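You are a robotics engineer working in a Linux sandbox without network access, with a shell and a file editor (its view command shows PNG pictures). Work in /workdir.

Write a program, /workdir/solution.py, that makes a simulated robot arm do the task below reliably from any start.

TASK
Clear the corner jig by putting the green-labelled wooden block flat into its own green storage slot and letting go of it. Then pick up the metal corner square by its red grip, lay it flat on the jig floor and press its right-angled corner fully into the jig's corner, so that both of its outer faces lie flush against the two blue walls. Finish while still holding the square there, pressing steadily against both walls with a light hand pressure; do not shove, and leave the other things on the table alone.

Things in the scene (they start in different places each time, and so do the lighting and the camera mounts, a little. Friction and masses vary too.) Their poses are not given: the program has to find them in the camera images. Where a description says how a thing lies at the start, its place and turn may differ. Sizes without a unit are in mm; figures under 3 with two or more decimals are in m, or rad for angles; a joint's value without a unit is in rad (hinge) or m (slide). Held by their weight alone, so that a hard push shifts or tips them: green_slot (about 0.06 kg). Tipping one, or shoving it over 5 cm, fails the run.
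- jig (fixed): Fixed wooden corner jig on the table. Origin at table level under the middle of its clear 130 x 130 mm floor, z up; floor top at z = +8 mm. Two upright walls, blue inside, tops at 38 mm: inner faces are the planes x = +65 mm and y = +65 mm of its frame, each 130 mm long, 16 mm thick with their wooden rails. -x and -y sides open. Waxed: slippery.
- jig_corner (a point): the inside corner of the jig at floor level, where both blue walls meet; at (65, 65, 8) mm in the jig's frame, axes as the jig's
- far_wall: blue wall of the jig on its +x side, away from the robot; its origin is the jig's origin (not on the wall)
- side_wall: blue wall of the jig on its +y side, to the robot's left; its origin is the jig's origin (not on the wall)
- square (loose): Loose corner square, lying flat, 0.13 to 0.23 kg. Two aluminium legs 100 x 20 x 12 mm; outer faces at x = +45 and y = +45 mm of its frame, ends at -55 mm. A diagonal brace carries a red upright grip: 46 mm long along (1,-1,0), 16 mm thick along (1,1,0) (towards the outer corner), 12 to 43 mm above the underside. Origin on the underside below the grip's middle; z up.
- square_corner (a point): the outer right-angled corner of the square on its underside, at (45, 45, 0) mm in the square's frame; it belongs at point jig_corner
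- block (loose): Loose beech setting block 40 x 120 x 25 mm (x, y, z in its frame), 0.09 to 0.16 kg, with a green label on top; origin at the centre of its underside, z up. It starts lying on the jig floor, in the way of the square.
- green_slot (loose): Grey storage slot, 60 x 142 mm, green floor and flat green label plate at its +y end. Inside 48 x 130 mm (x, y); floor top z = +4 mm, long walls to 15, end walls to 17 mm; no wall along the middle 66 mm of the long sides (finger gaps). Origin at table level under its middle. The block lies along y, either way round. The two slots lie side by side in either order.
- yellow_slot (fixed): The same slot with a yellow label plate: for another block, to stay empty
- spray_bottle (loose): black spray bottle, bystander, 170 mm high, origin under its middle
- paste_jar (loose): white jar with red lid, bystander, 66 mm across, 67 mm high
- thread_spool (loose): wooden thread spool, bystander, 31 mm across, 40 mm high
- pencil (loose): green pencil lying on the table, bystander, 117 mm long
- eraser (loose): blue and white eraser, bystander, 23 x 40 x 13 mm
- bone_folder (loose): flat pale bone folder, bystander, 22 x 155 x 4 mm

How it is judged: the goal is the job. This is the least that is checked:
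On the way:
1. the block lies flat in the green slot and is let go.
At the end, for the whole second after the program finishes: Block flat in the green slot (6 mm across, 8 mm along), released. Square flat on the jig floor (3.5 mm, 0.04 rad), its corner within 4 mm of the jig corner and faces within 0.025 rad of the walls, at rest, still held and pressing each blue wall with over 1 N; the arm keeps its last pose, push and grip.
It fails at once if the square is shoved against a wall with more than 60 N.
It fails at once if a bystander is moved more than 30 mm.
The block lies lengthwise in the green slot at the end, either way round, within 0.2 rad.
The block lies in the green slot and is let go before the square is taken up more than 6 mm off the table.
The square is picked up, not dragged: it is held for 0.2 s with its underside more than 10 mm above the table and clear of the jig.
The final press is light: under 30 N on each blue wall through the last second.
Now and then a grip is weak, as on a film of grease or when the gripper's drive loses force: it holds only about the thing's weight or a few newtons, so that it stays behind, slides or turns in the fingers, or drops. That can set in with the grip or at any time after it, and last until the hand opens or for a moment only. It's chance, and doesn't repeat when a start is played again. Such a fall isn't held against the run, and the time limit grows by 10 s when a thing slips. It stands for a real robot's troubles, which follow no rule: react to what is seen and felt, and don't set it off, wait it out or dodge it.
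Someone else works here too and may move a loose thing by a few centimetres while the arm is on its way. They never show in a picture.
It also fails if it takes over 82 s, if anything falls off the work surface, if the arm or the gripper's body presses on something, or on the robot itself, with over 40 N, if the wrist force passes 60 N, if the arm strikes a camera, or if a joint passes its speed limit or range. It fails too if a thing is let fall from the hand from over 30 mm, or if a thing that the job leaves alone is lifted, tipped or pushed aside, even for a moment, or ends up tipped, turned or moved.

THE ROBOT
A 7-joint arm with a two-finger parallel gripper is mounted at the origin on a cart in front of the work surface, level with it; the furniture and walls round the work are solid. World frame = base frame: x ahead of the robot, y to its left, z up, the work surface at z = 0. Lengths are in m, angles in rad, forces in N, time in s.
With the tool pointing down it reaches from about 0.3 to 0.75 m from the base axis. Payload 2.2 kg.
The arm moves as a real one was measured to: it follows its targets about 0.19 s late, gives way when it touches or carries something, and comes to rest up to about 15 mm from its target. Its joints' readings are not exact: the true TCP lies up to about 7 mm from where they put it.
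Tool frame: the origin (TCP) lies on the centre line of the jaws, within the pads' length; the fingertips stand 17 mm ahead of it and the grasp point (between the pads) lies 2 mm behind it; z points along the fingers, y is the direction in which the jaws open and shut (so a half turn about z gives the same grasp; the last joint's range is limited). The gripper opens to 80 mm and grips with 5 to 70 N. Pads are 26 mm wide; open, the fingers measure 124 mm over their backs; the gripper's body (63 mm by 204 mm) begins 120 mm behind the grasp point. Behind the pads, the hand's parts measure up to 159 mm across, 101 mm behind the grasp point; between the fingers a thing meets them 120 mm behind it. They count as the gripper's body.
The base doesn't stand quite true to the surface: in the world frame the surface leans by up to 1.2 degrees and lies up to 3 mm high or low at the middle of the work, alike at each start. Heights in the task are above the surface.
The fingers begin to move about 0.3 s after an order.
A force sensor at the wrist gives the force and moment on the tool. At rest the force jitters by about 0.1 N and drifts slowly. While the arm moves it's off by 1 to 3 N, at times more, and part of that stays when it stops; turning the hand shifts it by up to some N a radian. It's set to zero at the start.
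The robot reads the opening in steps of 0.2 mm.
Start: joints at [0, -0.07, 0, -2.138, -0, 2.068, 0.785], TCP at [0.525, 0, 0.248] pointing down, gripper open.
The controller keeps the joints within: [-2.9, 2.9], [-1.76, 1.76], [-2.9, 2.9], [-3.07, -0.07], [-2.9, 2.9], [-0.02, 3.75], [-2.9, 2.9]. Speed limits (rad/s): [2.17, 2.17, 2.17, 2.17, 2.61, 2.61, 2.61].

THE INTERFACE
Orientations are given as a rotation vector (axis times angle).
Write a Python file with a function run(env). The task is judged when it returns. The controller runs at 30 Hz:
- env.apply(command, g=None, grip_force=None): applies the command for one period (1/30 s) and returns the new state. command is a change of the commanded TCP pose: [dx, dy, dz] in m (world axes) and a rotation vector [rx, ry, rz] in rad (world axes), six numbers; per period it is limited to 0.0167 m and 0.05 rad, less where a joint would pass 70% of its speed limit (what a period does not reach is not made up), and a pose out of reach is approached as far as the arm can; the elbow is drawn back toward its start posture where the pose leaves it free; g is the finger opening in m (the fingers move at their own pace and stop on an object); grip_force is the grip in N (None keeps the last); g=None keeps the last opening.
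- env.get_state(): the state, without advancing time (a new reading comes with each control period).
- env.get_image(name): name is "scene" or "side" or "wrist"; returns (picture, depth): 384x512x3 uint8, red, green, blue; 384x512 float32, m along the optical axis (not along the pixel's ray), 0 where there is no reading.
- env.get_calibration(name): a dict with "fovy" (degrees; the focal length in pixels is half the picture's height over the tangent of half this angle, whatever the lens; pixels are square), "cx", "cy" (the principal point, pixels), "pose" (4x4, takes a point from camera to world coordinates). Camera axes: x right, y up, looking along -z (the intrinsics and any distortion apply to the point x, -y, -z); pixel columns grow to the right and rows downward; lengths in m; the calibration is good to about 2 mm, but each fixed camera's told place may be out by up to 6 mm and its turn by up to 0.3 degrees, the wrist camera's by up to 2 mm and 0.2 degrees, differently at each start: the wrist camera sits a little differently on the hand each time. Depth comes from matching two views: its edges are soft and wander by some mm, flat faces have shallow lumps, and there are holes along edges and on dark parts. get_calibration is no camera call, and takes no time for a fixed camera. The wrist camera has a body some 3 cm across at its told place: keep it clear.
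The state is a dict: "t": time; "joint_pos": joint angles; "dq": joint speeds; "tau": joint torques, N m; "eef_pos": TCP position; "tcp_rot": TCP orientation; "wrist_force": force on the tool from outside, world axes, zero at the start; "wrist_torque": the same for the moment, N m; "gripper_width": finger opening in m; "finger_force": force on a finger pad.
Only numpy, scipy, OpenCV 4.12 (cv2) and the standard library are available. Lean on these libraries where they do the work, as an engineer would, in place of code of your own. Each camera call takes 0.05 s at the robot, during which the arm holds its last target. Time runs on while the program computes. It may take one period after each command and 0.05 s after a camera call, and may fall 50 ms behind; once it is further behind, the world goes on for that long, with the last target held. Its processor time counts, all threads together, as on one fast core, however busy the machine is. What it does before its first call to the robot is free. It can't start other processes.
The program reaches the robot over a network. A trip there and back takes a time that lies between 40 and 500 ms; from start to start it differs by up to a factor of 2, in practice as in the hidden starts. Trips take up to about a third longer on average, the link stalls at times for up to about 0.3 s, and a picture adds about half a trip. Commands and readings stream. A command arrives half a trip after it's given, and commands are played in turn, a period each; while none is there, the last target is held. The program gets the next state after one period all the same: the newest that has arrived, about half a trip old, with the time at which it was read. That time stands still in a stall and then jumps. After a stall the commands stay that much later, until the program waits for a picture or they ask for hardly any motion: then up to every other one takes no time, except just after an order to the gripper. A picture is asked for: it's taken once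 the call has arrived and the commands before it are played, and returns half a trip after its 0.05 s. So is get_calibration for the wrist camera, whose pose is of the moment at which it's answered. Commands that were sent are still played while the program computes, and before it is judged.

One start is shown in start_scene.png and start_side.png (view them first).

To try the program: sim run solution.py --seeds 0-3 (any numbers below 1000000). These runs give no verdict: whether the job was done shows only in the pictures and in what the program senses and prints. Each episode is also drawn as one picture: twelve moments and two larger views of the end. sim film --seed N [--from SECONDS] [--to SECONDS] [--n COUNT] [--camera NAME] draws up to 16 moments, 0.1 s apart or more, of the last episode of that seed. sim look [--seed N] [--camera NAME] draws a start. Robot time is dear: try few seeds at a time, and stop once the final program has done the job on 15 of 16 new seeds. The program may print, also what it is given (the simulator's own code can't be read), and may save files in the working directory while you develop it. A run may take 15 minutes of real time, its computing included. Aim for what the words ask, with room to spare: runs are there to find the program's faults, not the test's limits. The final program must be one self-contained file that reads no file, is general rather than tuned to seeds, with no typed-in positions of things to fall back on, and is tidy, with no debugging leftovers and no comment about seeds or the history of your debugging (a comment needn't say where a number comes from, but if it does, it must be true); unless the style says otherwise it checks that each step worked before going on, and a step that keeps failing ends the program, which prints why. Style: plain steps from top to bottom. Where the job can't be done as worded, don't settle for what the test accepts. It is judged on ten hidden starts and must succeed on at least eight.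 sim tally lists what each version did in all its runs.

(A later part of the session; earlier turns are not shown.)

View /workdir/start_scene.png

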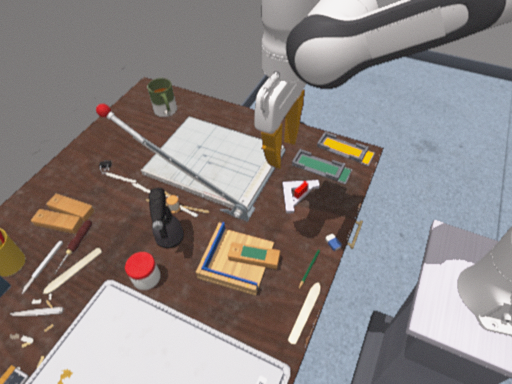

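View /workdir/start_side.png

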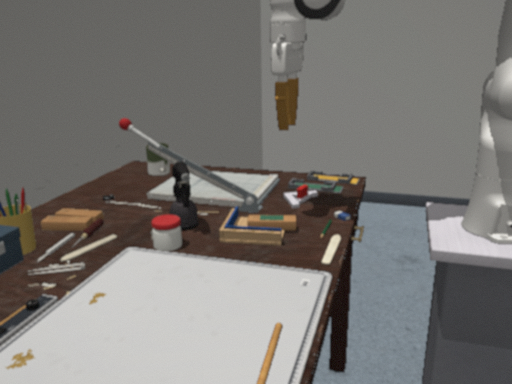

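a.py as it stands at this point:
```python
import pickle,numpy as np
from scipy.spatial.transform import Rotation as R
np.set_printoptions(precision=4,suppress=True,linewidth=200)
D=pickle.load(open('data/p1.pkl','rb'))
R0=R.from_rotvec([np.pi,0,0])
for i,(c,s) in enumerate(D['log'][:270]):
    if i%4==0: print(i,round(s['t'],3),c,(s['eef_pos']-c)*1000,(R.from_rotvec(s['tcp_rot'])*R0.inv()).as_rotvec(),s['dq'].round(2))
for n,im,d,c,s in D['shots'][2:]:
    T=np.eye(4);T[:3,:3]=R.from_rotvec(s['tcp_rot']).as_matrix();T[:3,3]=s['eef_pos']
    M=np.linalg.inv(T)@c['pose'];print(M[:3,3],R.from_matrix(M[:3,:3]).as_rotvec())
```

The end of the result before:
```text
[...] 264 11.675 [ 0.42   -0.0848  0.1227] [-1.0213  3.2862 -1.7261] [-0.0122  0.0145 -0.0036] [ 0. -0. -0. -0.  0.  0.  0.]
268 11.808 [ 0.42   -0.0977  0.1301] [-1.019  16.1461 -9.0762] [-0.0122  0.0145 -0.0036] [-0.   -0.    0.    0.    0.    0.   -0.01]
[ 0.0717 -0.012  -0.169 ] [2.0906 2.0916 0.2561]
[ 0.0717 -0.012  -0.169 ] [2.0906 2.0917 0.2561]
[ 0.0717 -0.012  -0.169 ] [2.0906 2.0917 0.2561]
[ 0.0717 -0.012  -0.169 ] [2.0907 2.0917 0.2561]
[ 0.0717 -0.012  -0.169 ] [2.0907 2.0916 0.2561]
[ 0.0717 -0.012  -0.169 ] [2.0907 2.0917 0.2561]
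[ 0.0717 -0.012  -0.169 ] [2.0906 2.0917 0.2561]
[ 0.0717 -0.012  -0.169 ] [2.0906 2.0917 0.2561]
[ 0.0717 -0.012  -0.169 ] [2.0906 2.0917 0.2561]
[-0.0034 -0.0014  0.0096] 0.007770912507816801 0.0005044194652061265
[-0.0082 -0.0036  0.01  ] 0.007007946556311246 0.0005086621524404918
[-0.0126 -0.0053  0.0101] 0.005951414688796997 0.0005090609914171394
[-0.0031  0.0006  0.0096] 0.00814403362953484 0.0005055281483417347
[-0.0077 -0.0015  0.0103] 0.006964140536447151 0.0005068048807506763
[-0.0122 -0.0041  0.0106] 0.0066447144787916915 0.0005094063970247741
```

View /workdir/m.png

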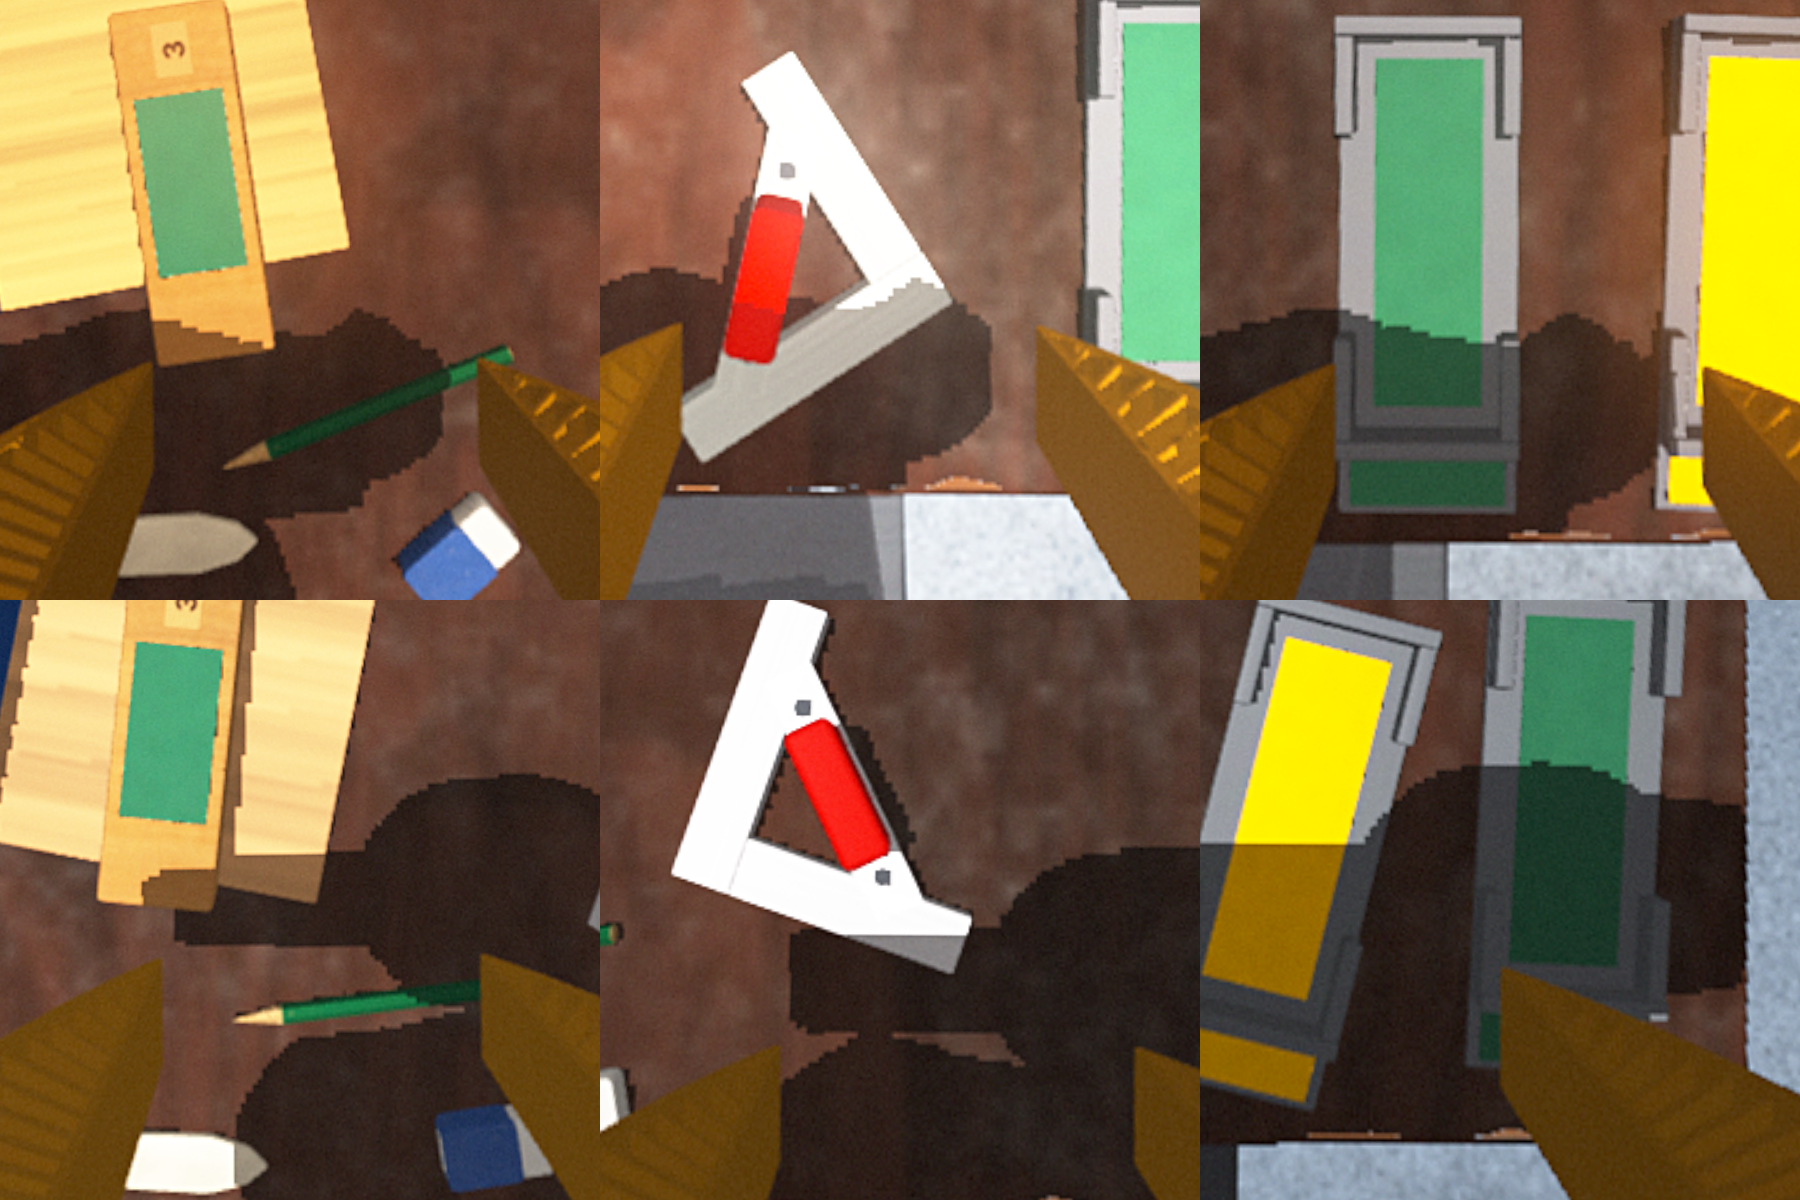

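```bash
cd /workdir; cat > a.py <<'E'
import pickle,numpy as np
from scipy.spatial.transform import Rotation as R
np.set_printoptions(precision=1,suppress=True,linewidth=200)
DH=[(0,.333,0),(0,0,-1),(0,.316,1),(.0825,0,1),(-.0825,.384,-1),(0,0,1),(.088,0,1)]
def fk(q):
    T=np.eye(4);Z=[];O=[]
    for (a,d,al),th in zip(DH,q):
        ca,sa=np.cos(al*np.pi/2),np.sin(al*np.pi/2);c,s=np.cos(th),np.sin(th)
        T=T@np.array([[c,-s,0,a],[s*ca,c*ca,-sa,-sa*d],[s*sa,c*sa,ca,ca*d],[0,0,0,1]])
        Z.append(T[:3,2]);O.append(T[:3,3])
    return T,np.array(Z),np.array(O)
D=pickle.load(open('data/p1.pkl','rb'))
R0=R.from_rotvec([np.pi,0,0])
L=D['log']
for i in (0,200,400):
    T,Z,O=fk(L[i][1]['joint_pos']); print(1000*T[:3,:3].T@(L[i][1]['eef_pos']-T[:3,3]))
for i in range(0,390,5):
    c=L[max(0,i-7)][0]; s=L[i][1]
    T,Z,O=fk(s['joint_pos']); J=np.vstack([np.cross(Z,s['eef_pos']-O).T,Z.T])
    e=np.r_[c-s['eef_pos'],(R0*R.from_rotvec(s['tcp_rot']).inv()).as_rotvec()]
    print(i,1000*(np.linalg.pinv(J)@e-.1*s['dq']),100*s['dq'],s['tau'])
E
python3 a.py
```

```text
[ -0.   -0.  295.3]
[ -0.   -0.  295.3]
[ -0.   -0.  295.3]
0 [ 0.5  0.8  0.1  0.8  0.3 -1.6  0.4] [-0.3 -0.1  0.2  0.1 -0.3  0.1  0.1] [ -0.2 -27.2  -0.3  22.6   0.6   2.4  -0. ]
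5 [-0.1  0.8  0.4  1.  -0.  -1.7  0.7] [ 0.3 -0.  -0.1 -0.1  0.1  0.3 -0.2] [ -0.2 -27.2  -0.3  22.6   0.6   2.4  -0. ]
10 [ 3.4 -3.4  4.1 -7.8 -0.1  3.3  7.9] [ 0.2  0.2 -0.   0.   0.4 -0.  -0.3] [  0.6 -27.1   0.6  22.    0.7   2.3   0. ]
15 [  7.3 -17.3   8.2 -30.6   1.4  21.3  25.5] [ 5.2 -0.2  6.4 -6.1  0.3  0.   7.2] [  1.8 -27.4   1.8  20.9   0.9   2.7   0.4]
20 [  4.4 -35.    6.7 -45.2   4.7  28.7  23.1] [ 12.9  -0.3  13.2 -17.    0.1  11.6  23.3] [  1.4 -28.5   1.4  20.9   1.    2.9   0.4]
25 [  1.2 -41.9   4.4 -47.9   9.2  26.8  18.4] [ 16.6  -4.6  15.8 -23.9  -0.   17.   30.2] [  0.7 -28.7   0.6  21.2   1.2   2.9   0.3]
30 [ -0.8 -39.    3.7 -43.6  13.6  25.8  14.9] [ 17.2  -6.9  14.7 -24.4   0.3  16.6  30.3] [  0.3 -27.9   0.1  21.2   1.4   3.    0.3]
35 [ -1.3 -34.3   4.2 -39.   17.7  25.   13.3] [ 15.6  -5.4  11.4 -19.6  -0.1  14.3  26.2] [ -0.  -27.2  -0.3  21.2   1.5   3.    0.3]
40 [ -3.4 -29.5   2.9 -31.4  18.9  21.9   8.4] [ 11.3  -3.    4.7 -11.6   0.3   8.9  16.2] [ -0.5 -26.8  -0.8  21.3   1.5   3.    0.3]
45 [ -0.5 -27.    0.3 -28.1  18.   21.5   8.1] [ 2.6 -1.6  0.2 -3.2  0.4  2.   3.5] [ -0.3 -26.6  -1.   21.2   1.5   3.    0.3]
50 [  1.7 -26.5   0.2 -28.9  17.8  22.5   9.6] [ 0.1 -0.3 -0.2 -0.4  0.5  0.2  0.2] [  0.3 -26.4  -1.1  20.8   1.4   3.    0.4]
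55 [  0.8 -26.2   2.3 -29.6  18.3  22.8   9.8] [ 1.3  0.  -1.9  0.2 -0.2 -0.1 -0.1] [  0.5 -26.4  -1.1  20.8   1.4   3.    0.3]
60 [ -0.6 -26.    4.6 -29.3  17.4  22.6  10.5] [ 3.1 -0.1 -3.6 -0.   0.   0.  -0.2] [  0.5 -26.4  -1.   20.8   1.3   3.    0.3]
65 [ -0.9 -26.2   3.8 -29.4  16.6  22.7  10.4] [ 3.3  0.2 -2.8  0.1 -0.1  0.   0.3] [  0.5 -26.4  -1.   20.8   1.3   3.    0.3]
70 [  2.3 -25.8   0.9 -29.3  14.7  22.5  11.5] [-0.2 -0.1  0.2 -0.  -0.   0.3 -0.3] [  0.5 -26.4  -1.   20.8   1.2   3.    0.4]
75 [  1.1 -23.3   2.4 -31.1  14.4  26.2  11.2] [ 1.   0.4 -1.2 -0.9 -0.1  1.9  0.3] [  0.5 -26.   -1.   20.5   1.2   3.    0.4]
80 [ -0.   -7.2   4.1 -27.3  12.4  30.5  12.6] [  2.1   0.2  -2.4 -10.7   0.   15.2   0.3] [  0.5 -24.2  -1.   20.    1.1   2.9   0.3]
85 [ -0.6   8.4   4.4 -16.9   9.7  30.8  14. ] [  2.5   7.1  -2.2 -17.3  -0.2  27.2   0.4] [  0.5 -23.1  -1.   19.9   1.    2.9   0.4]
90 [ -1.    8.4   4.6 -10.5   6.4  23.8  14.7] [  2.5  17.8  -2.2 -14.7  -0.3  33.1   1. ] [  0.5 -24.2  -0.9  20.    0.9   3.    0.3]
95 [ -0.5   7.    4.9 -10.3   2.6  24.9  16.9] [  2.1  20.8  -2.5 -10.2   0.2  29.9   0.2] [  0.5 -25.5  -0.8  19.9   0.7   3.    0.3]
100 [-0.3 -3.   4.2 -9.   0.6 18.6 17.3] [ 2.2 16.2 -1.9 -4.5  0.2 18.   0.4] [  0.5 -27.   -0.6  19.7   0.6   3.1   0.3]
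105 [  0.6  -7.1   4.3 -11.4   0.4  18.5  17.8] [ 1.6  4.8 -2.1  0.   0.2  4.1 -0.3] [  0.5 -27.5  -0.6  19.6   0.6   3.    0.4]
110 [  0.1  -3.8   4.  -11.4   0.4  20.8  17.4] [ 2.1 -0.6 -1.8 -0.   0.1 -0.1  0. ] [  0.5 -27.   -0.6  19.4   0.6   3.    0.4]
115 [ -0.   -4.3   3.7 -11.5   0.3  20.3  17.1] [ 2.1 -0.1 -1.7  0.1  0.2  0.2  0.2] [  0.5 -27.   -0.6  19.4   0.6   3.    0.4]
120 [  0.4  -4.2   4.  -11.3   0.7  20.5  17.3] [ 1.7 -0.2 -2.  -0.1 -0.2 -0.  -0.1] [  0.5 -27.   -0.6  19.4   0.6   3.    0.3]
125 [  0.3  -4.4   4.  -11.8   0.4  20.6  17. ] [ 1.8 -0.  -1.9  0.4  0.1 -0.2  0.2] [  0.5 -27.   -0.6  19.4   0.6   3.    0.4]
130 [  2.2  -4.5   2.1 -11.3   0.6  20.8  16.8] [-0.1  0.1 -0.1 -0.1 -0.2 -0.4  0.4] [  0.5 -27.   -0.6  19.4   0.6   3.    0.3]
135 [ -0.5  -9.7   1.4 -15.    0.6  18.8  12.2] [ 0.4 -0.  -1.5  0.2  0.1 -0.2  0. ] [  0.1 -27.4  -1.   19.3   0.5   2.9   0.3]
140 [ -8.4 -35.7   2.3 -32.2   1.4   8.  -14.9] [ -0.3  -2.4 -10.9  -1.    0.4   0.3  -0.2] [ -1.1 -29.1  -1.5  18.9   0.3   2.5  -0.3]
145 [-14.1 -56.4  -1.6 -43.1   0.8 -10.2 -26.8] [ -4.4 -15.6 -17.6 -10.    0.   -0.1 -18.6] [ -2.2 -29.3  -1.7  19.    0.2   1.9  -0.4]
150 [ -7.5 -62.7  -5.8 -43.3  -5.4 -23.  -23.3] [-16.3 -28.2 -20.5 -15.3   0.  -10.6 -33.8] [ -1.9 -28.   -1.5  19.3  -0.1   1.4  -0.4]
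155 [ -2.  -55.5  -4.3 -40.7 -12.9 -17.9 -13.8] [-21.9 -34.6 -22.3 -12.9  -4.1 -21.1 -39. ] [ -1.3 -25.8  -0.8  19.5  -0.3   1.4  -0.3]
160 [ -3.4 -54.1  -8.2 -37.2 -14.9 -20.8 -17.7] [-23.5 -33.3 -21.6 -10.   -8.4 -22.2 -38.4] [ -1.  -23.9  -0.4  19.8  -0.3   1.4  -0.3]
165 [  0.9 -41.1  -4.8 -29.8 -15.3 -17.3  -9.9] [-22.7 -26.7 -18.1  -4.   -8.3 -20.9 -34.9] [ -0.7 -22.    0.1  20.1  -0.3   1.4  -0.3]
170 [  2.3 -34.   -4.4 -23.7 -16.2 -18.5  -7.6] [-19.7 -18.8 -12.7  -0.8  -6.  -15.9 -28.4] [ -0.4 -20.8   0.6  20.3  -0.2   1.4  -0.3]
175 [  4.  -27.6  -4.2 -19.6 -16.7 -19.6  -5. ] [-14.7 -11.   -4.1   0.2  -2.1  -8.6 -17.8] [ -0.1 -20.    1.1  20.4  -0.2   1.4  -0.3]
180 [  0.4 -25.3  -0.1 -17.3 -15.5 -20.3  -4. ] [-4.6 -3.2  0.3 -0.8 -0.1 -1.5 -5.7] [ -0.3 -19.8   1.5  20.4  -0.1   1.4  -0.3]
185 [ -1.5 -27.   -0.8 -16.  -14.4 -21.4  -6.1] [-2.   0.   2.3 -0.8 -0.3 -0.  -0.4] [ -1.  -20.2   1.5  20.7   0.    1.5  -0.4]
190 [  0.8 -26.8  -5.2 -15.3 -12.6 -21.2  -7.3] [-4.5 -0.   5.3 -0.6 -0.  -0.1 -0.4] [ -1.1 -20.2   1.3  20.7   0.2   1.5  -0.4]
195 [  2.1 -26.6  -5.9 -15.6  -9.7 -21.4  -8.4] [-5.3  0.2  5.  -0.1  0.1  0.2 -0.6] [ -1.1 -20.2   1.2  20.7   0.3   1.5  -0.3]
200 [  2.3 -25.9  -6.3 -15.2  -6.7 -21.   -8.8] [-4.6 -0.2  4.9 -0.3  0.  -0.  -0.9] [ -1.  -20.2   1.2  20.7   0.5   1.5  -0.4]
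205 [ -0.8 -25.2  -2.5 -15.4  -0.6 -20.9 -11.8] [ 0.1 -0.2 -0.1  0.2 -0.   0.1 -0. ] [ -1.  -20.2   1.1  20.7   0.7   1.5  -0.3]
210 [  1.  -22.1  -5.  -16.6  -0.1 -14.5 -12.1] [-1.6 -0.1  2.  -1.4 -0.   0.1  0. ] [ -1.1 -19.8   1.1  20.4   0.7   1.7  -0.4]
215 [  3.4  -4.4  -7.3 -20.1   2.2  19.8 -12.5] [-3.3  0.   2.7 -7.6 -0.1 -0.3 -0.7] [ -1.  -18.4   1.   20.1   0.9   2.6  -0.4]
220 [  3.7  12.8  -8.1 -20.1   5.4  41.9 -13.9] [ -2.6   6.8   1.8 -12.   -0.1  15.4  -0.8] [ -1.  -18.2   1.   20.4   1.    3.   -0.4]
225 [  5.1  21.7  -9.4 -19.8   9.1  43.4 -15.5] [ -3.   15.5   1.9 -14.1  -0.1  31.9  -1. ] [ -1.  -17.9   0.9  19.5   1.1   3.   -0.4]
230 [  5.8  17.7 -10.2 -13.2  13.6  35.4 -17.4] [ -3.   22.4   2.4 -13.2   0.1  34.3  -1.2] [ -1.  -19.3   0.9  19.6   1.3   3.   -0.3]
235 [  5.7   5.7 -10.   -9.7  17.9  24.7 -19.9] [-2.7 20.9  2.7 -6.9  0.1 24.7 -0.7] [ -1.  -20.9   0.8  19.5   1.5   3.   -0.3]
240 [  5.6  -7.4  -9.5 -10.8  18.8  17.4 -20.8] [-2.8 10.4  3.1  0.1  0.8  7.5 -0.5] [ -1.  -21.9   0.7  19.4   1.5   3.   -0.4]
245 [  5.6  -3.8  -9.1 -10.9  18.7  19.6 -20.8] [-2.9 -0.4  3.1  0.2  0.9  0.2 -0.5] [ -1.  -21.4   0.7  19.1   1.4   3.   -0.3]
250 [  5.5  -4.   -8.6 -10.8  18.5  19.5 -20.8] [-2.8 -0.1  2.6  0.1  1.  -0.1 -0.5] [ -1.  -21.4   0.7  19.1   1.4   3.   -0.3]
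255 [  5.1  -4.2  -8.6 -10.5  18.9  19.3 -21.3] [-2.4  0.1  2.6 -0.2  0.7  0.1  0. ] [ -1.  -21.4   0.7  19.1   1.4   3.   -0.4]
260 [  4.9  -3.8  -8.3 -10.8  18.9  19.4 -20.7] [-2.3 -0.2  2.4  0.1  0.6  0.  -0.6] [ -1.  -21.3   0.7  19.1   1.4   3.   -0.3]
265 [  2.7  -3.8  -5.9 -11.   19.9  19.7 -21.4] [ 0.1 -0.   0.   0.3 -0.3 -0.3  0.1] [ -1.  -21.3   0.6  19.1   1.4   3.   -0.4]
270 [  1.8  -6.   -9.1  -7.9  18.5  14.6 -24.6] [-1.6  0.  -0.   0.   0.2  0.  -1.8] [ -1.5 -21.7   0.2  19.5   1.4   2.9  -0.4]
275 [  4.  -16.5 -20.3   2.2  15.7 -11.2 -30.2] [-13.6   0.   -0.5   4.   -0.   -0.2 -14.5] [ -2.1 -23.1  -1.5  20.9   1.3   2.4  -0.4]
280 [ -0.  -26.1 -18.7   8.2  11.4 -46.3 -33.3] [-17.7  -2.  -11.8  13.4   0.4  -5.8 -27.8] [ -1.8 -23.5  -1.3  20.9   1.    1.4  -0.4]
285 [  1.1 -22.4 -13.5   7.6   5.6 -40.2 -25.9] [-20.2  -5.  -16.9  24.2  -0.  -27.6 -35.4] [ -1.5 -23.5  -0.8  21.3   0.7   1.5  -0.4]
290 [  3.3 -13.6 -11.4   9.    0.9 -36.4 -20.6] [-21.   -3.4 -15.8  29.2   0.1 -30.3 -35.6] [ -1.  -23.1  -0.3  21.3   0.5   1.4  -0.3]
295 [  5.2  -6.7  -9.6  11.9  -0.3 -34.8 -17. ] [-18.7   0.5 -11.7  27.1   0.1 -25.2 -30. ] [ -0.7 -23.    0.2  21.5   0.4   1.4  -0.3]
300 [  7.    2.6  -8.5  13.2   1.5 -31.2 -14.6] [-14.4   0.1  -4.9  19.2  -0.6 -17.3 -19.4] [ -0.3 -22.4   0.6  21.5   0.5   1.4  -0.3]
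305 [  5.4   5.   -4.8  11.2   2.7 -29.4 -12.2] [-6.5  0.2 -0.   6.8 -0.1 -5.5 -7. ] [ -0.2 -22.    1.1  21.4   0.6   1.4  -0.3]
310 [  1.8   5.4  -4.3  14.6   3.2 -31.5 -13.9] [-1.2 -0.1  1.7 -0.1 -0.  -0.3 -0.5] [ -1.  -22.3   1.3  22.1   0.7   1.5  -0.3]
315 [  4.2   5.4  -9.1  14.5   4.4 -30.9 -15.3] [-4.3  0.1  5.5 -0.1 -0.  -0.3  0. ] [ -1.2 -22.3   1.   22.    0.8   1.4  -0.3]
320 [  5.1   6.   -9.3  14.8   6.  -30.9 -16.1] [-5.3 -0.2  5.1 -0.3  0.1 -0.  -0.3] [ -1.1 -22.3   1.   22.    0.9   1.4  -0.3]
325 [  5.5   6.   -9.1  14.3   7.8 -30.9 -16.4] [-5.3 -0.1  4.7  0.2  0.2  0.1 -0.6] [ -1.1 -22.3   1.   22.    1.    1.5  -0.3]
330 [  0.9   6.5  -5.   14.5  12.  -30.3 -18.6] [-0.  -0.5  0.3 -0.  -0.1 -0.3  0.3] [ -1.1 -22.3   0.9  22.    1.1   1.5  -0.3]
335 [  1.8   6.6  -5.7  13.2  12.  -28.7 -18.5] [-0.9  0.5  0.9  0.3  0.  -0.   0.2] [ -1.2 -22.2   0.9  21.9   1.1   1.5  -0.4]
340 [  4.5   9.8  -9.    4.4  13.5  -8.9 -18.8] [-3.5  4.4  3.5 -0.4  0.3 -0.3 -0.5] [ -1.1 -21.7   0.8  20.9   1.2   1.9  -0.3]
345 [  4.6   9.3  -9.9 -11.4  16.8  25.7 -19.3] [-3.6 10.8  3.8 -0.8 -0.2 -0.  -0.9] [ -1.1 -21.9   0.8  20.    1.4   2.9  -0.4]
350 [  4.5   7.6  -9.6 -13.2  19.5  25.2 -20.8] [-3.6 15.4  3.4 -9.1  0.6 23.  -0.9] [ -1.1 -22.5   0.7  19.8   1.5   3.   -0.4]
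355 [  4.3   4.9  -8.8 -11.   20.4  22.1 -21.5] [ -3.8  18.4   3.  -10.4   2.   27.4  -1.5] [ -1.1 -23.6   0.6  19.9   1.5   3.   -0.4]
360 [  3.2   2.8  -8.4  -9.3  21.4  20.2 -22.9] [-3.2 17.7  3.5 -8.4  2.2 24.6 -1.3] [ -1.1 -24.6   0.6  19.7   1.5   3.   -0.3]
365 [  2.9  -0.2  -6.6 -10.1  22.5  19.2 -23.7] [-3.5 14.1  2.7 -4.3  1.6 17.2 -1. ] [ -1.1 -25.4   0.5  19.5   1.5   3.   -0.4]
370 [  1.8  -5.   -5.8 -11.2  23.1  19.1 -24.2] [-2.8  7.2  2.6 -0.6  0.7  5.6 -0.5] [ -1.1 -26.1   0.5  19.4   1.5   3.   -0.3]
375 [  1.7  -2.8  -5.3 -11.7  23.3  21.1 -24.5] [-2.8  0.2  2.4 -0.   0.   0.  -0. ] [ -1.1 -25.7   0.5  19.2   1.4   3.   -0.3]
380 [  1.6  -2.9  -5.5 -11.8  23.3  20.8 -24.7] [-2.6  0.3  2.5  0.  -0.1 -0.1  0.3] [ -1.1 -25.7   0.5  19.2   1.4   3.   -0.4]
385 [  1.4  -2.5  -5.1 -11.9  22.9  20.7 -24.2] [-2.5 -0.1  2.1  0.2  0.3 -0.1 -0.2] [ -1.1 -25.7   0.5  19.2   1.4   3.   -0.3]
```

```bash
cd /workdir; cat > arm.py <<'E'
import numpy as np
from scipy.spatial.transform import Rotation as R
DH=[(0,.333,0),(0,0,-1),(0,.316,1),(.0825,0,1),(-.0825,.384,-1),(0,0,1),(.088,0,1)]
E=np.eye(4);E[:3,:3]=R.from_rotvec([0,0,-np.pi/4]).as_matrix();E[2,3]=.2953
def fk(q,back=0):
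    T=np.eye(4);Z=[];O=[]
    for (a,d,al),th in zip(DH,q):
        ca,sa=np.cos(al*np.pi/2),np.sin(al*np.pi/2);c,s=np.cos(th),np.sin(th)
        T=T@np.array([[c,-s,0,a],[s*ca,c*ca,-sa,-sa*d],[s*sa,c*sa,ca,ca*d],[0,0,0,1]])
        Z.append(T[:3,2]);O.append(T[:3,3])
    T=T@E;Z=np.array(Z)
    return T,np.vstack([np.cross(Z,T[:3,3]-back*T[:3,2]-np.array(O)).T,Z.T])
E
cat > fit.py <<'E'
import pickle,numpy as np
from arm import *
from scipy.optimize import least_squares
np.set_printoptions(precision=3,suppress=True,linewidth=200)
D=pickle.load(open('data/p1.pkl','rb'));L=D['log']
# yaw commands
Ts=[1.2,1,1.5,1,1.2,1.2,1.5,2.5];Y=[0]*6+[1.2,-2.4];yaw=[];y0=0
for T,y in zip(Ts,Y):
    n=int(T*30)
    for i in range(1,n+31):
        u=min(1,i/n);yaw.append(y0+y*u*u*(3-2*u))
    y0+=y
R0=R.from_rotvec(D['shots'][0][4]['tcp_rot'])
q0=D['shots'][0][4]['joint_pos']
Q=np.array([s['joint_pos'] for c,s in L]);DQ=np.array([s['dq'] for c,s in L])
Js=[fk(q)[1] for q in Q];Jf=[fk(q,.188)[1] for q in Q]
def ik(k):
    q=q0.copy();out=[]
    for (c,s),y in zip(L,yaw):
        Rt=R.from_rotvec([0,0,y])*R0
        for it in range(3):
            T,J=fk(q);P=np.linalg.pinv(J)
            q=q+P@np.r_[c-T[:3,3],(Rt*R.from_matrix(T[:3,:3]).inv()).as_rotvec()]+(it==0)*k*(np.eye(7)-P@J)@(q0-q)
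        out.append(q)
    return np.array(out)
Kq=np.array([40,30,50,25,35,25,10.]);Dq=np.array([4,6,5,5,3,2,1.])
for k in (.02,.05,.1):
  QT=ik(k)
  for nm,JJ in (('tcp',Js),('fl',Jf)):
    def sim(p):
        kx,kr,ds,lag=p[:4];f=p[4:11];b=p[11:18];q=q0.copy();out=[]
        idx=np.arange(len(QT));qt=np.array([np.interp(idx-lag,idx,QT[:,j]) for j in range(7)]).T
        v=np.zeros(7)
        for i in idx:
            J=JJ[i];K=np.diag(Kq)+J.T@np.diag([kx]*3+[kr]*3)@J;Dm=ds*(np.diag(Dq)+J.T@np.diag([37]*3+[2]*3)@J)+K/30
            t=K@(qt[i]-q)+b
            for it in range(4):
                for j in range(7):
                    r=t[j]-Dm[j]@v+Dm[j,j]*v[j]; v[j]=np.sign(r)*max(abs(r)-f[j],0)/Dm[j,j]
            q=q+v/30;out.append(q)
        return np.array(out)
    w=1/(1+10*np.abs(DQ).max(1))
    def res(p):
        e=np.einsum('nij,nj->ni',np.array(Js),sim(p)-Q)*[1,1,1,.2,.2,.2]
        return (e*w[:,None]).ravel()*1000
    p0=np.r_[400,15,1,7,.8,1,1.1,1.1,.8,.78,.37,np.zeros(7)]
    r=least_squares(res,p0,x_scale=np.r_[200,10,1,2,np.ones(14)*.5],diff_step=None,max_nfev=8)
    print(k,nm,np.sqrt(np.mean(r.fun**2)),r.x,flush=True)
E
time python3 fit.py
```

```text
0.02 tcp 0.6277394665647421 [385.336  10.751   0.59    8.956   0.411   0.611   0.213   0.38    0.38    1.047   0.278  -0.131   0.554  -0.422   0.506  -0.609   0.394  -0.031]
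0.02 fl 0.41200769638789503 [801.447  30.238   1.087   9.026   1.015   1.174  -0.248   0.726   0.449   0.933   0.516   0.243   1.238  -0.25    0.258  -0.694   0.224  -0.12 ]
0.05 tcp 0.6287922246427088 [413.063  11.833   0.648   8.879   0.398   0.656   0.27    0.368   0.385   1.065   0.292   0.115   0.582  -0.761   0.522  -0.66    0.413  -0.029]
0.05 fl 0.43344762472107085 [794.252  30.079   1.08    9.02    0.965   1.198   0.024   0.714   0.423   0.923   0.5     0.165   1.268  -0.211   0.235  -0.676   0.212  -0.122]
0.1 tcp 0.6297421630723525 [421.7    12.324   0.67    8.848   0.396   0.672   0.283   0.36    0.392   1.072   0.296   0.125   0.597  -0.786   0.524  -0.666   0.418  -0.032]
0.1 fl 0.4412671835321237 [831.353  32.899   1.131   9.031   0.983   1.244  -0.281   0.706   0.456   0.947   0.552   0.678   1.333  -0.742   0.236  -0.766   0.212  -0.123]

real	0m34.475s
user	0m46.913s
sys	0m0.088s
```

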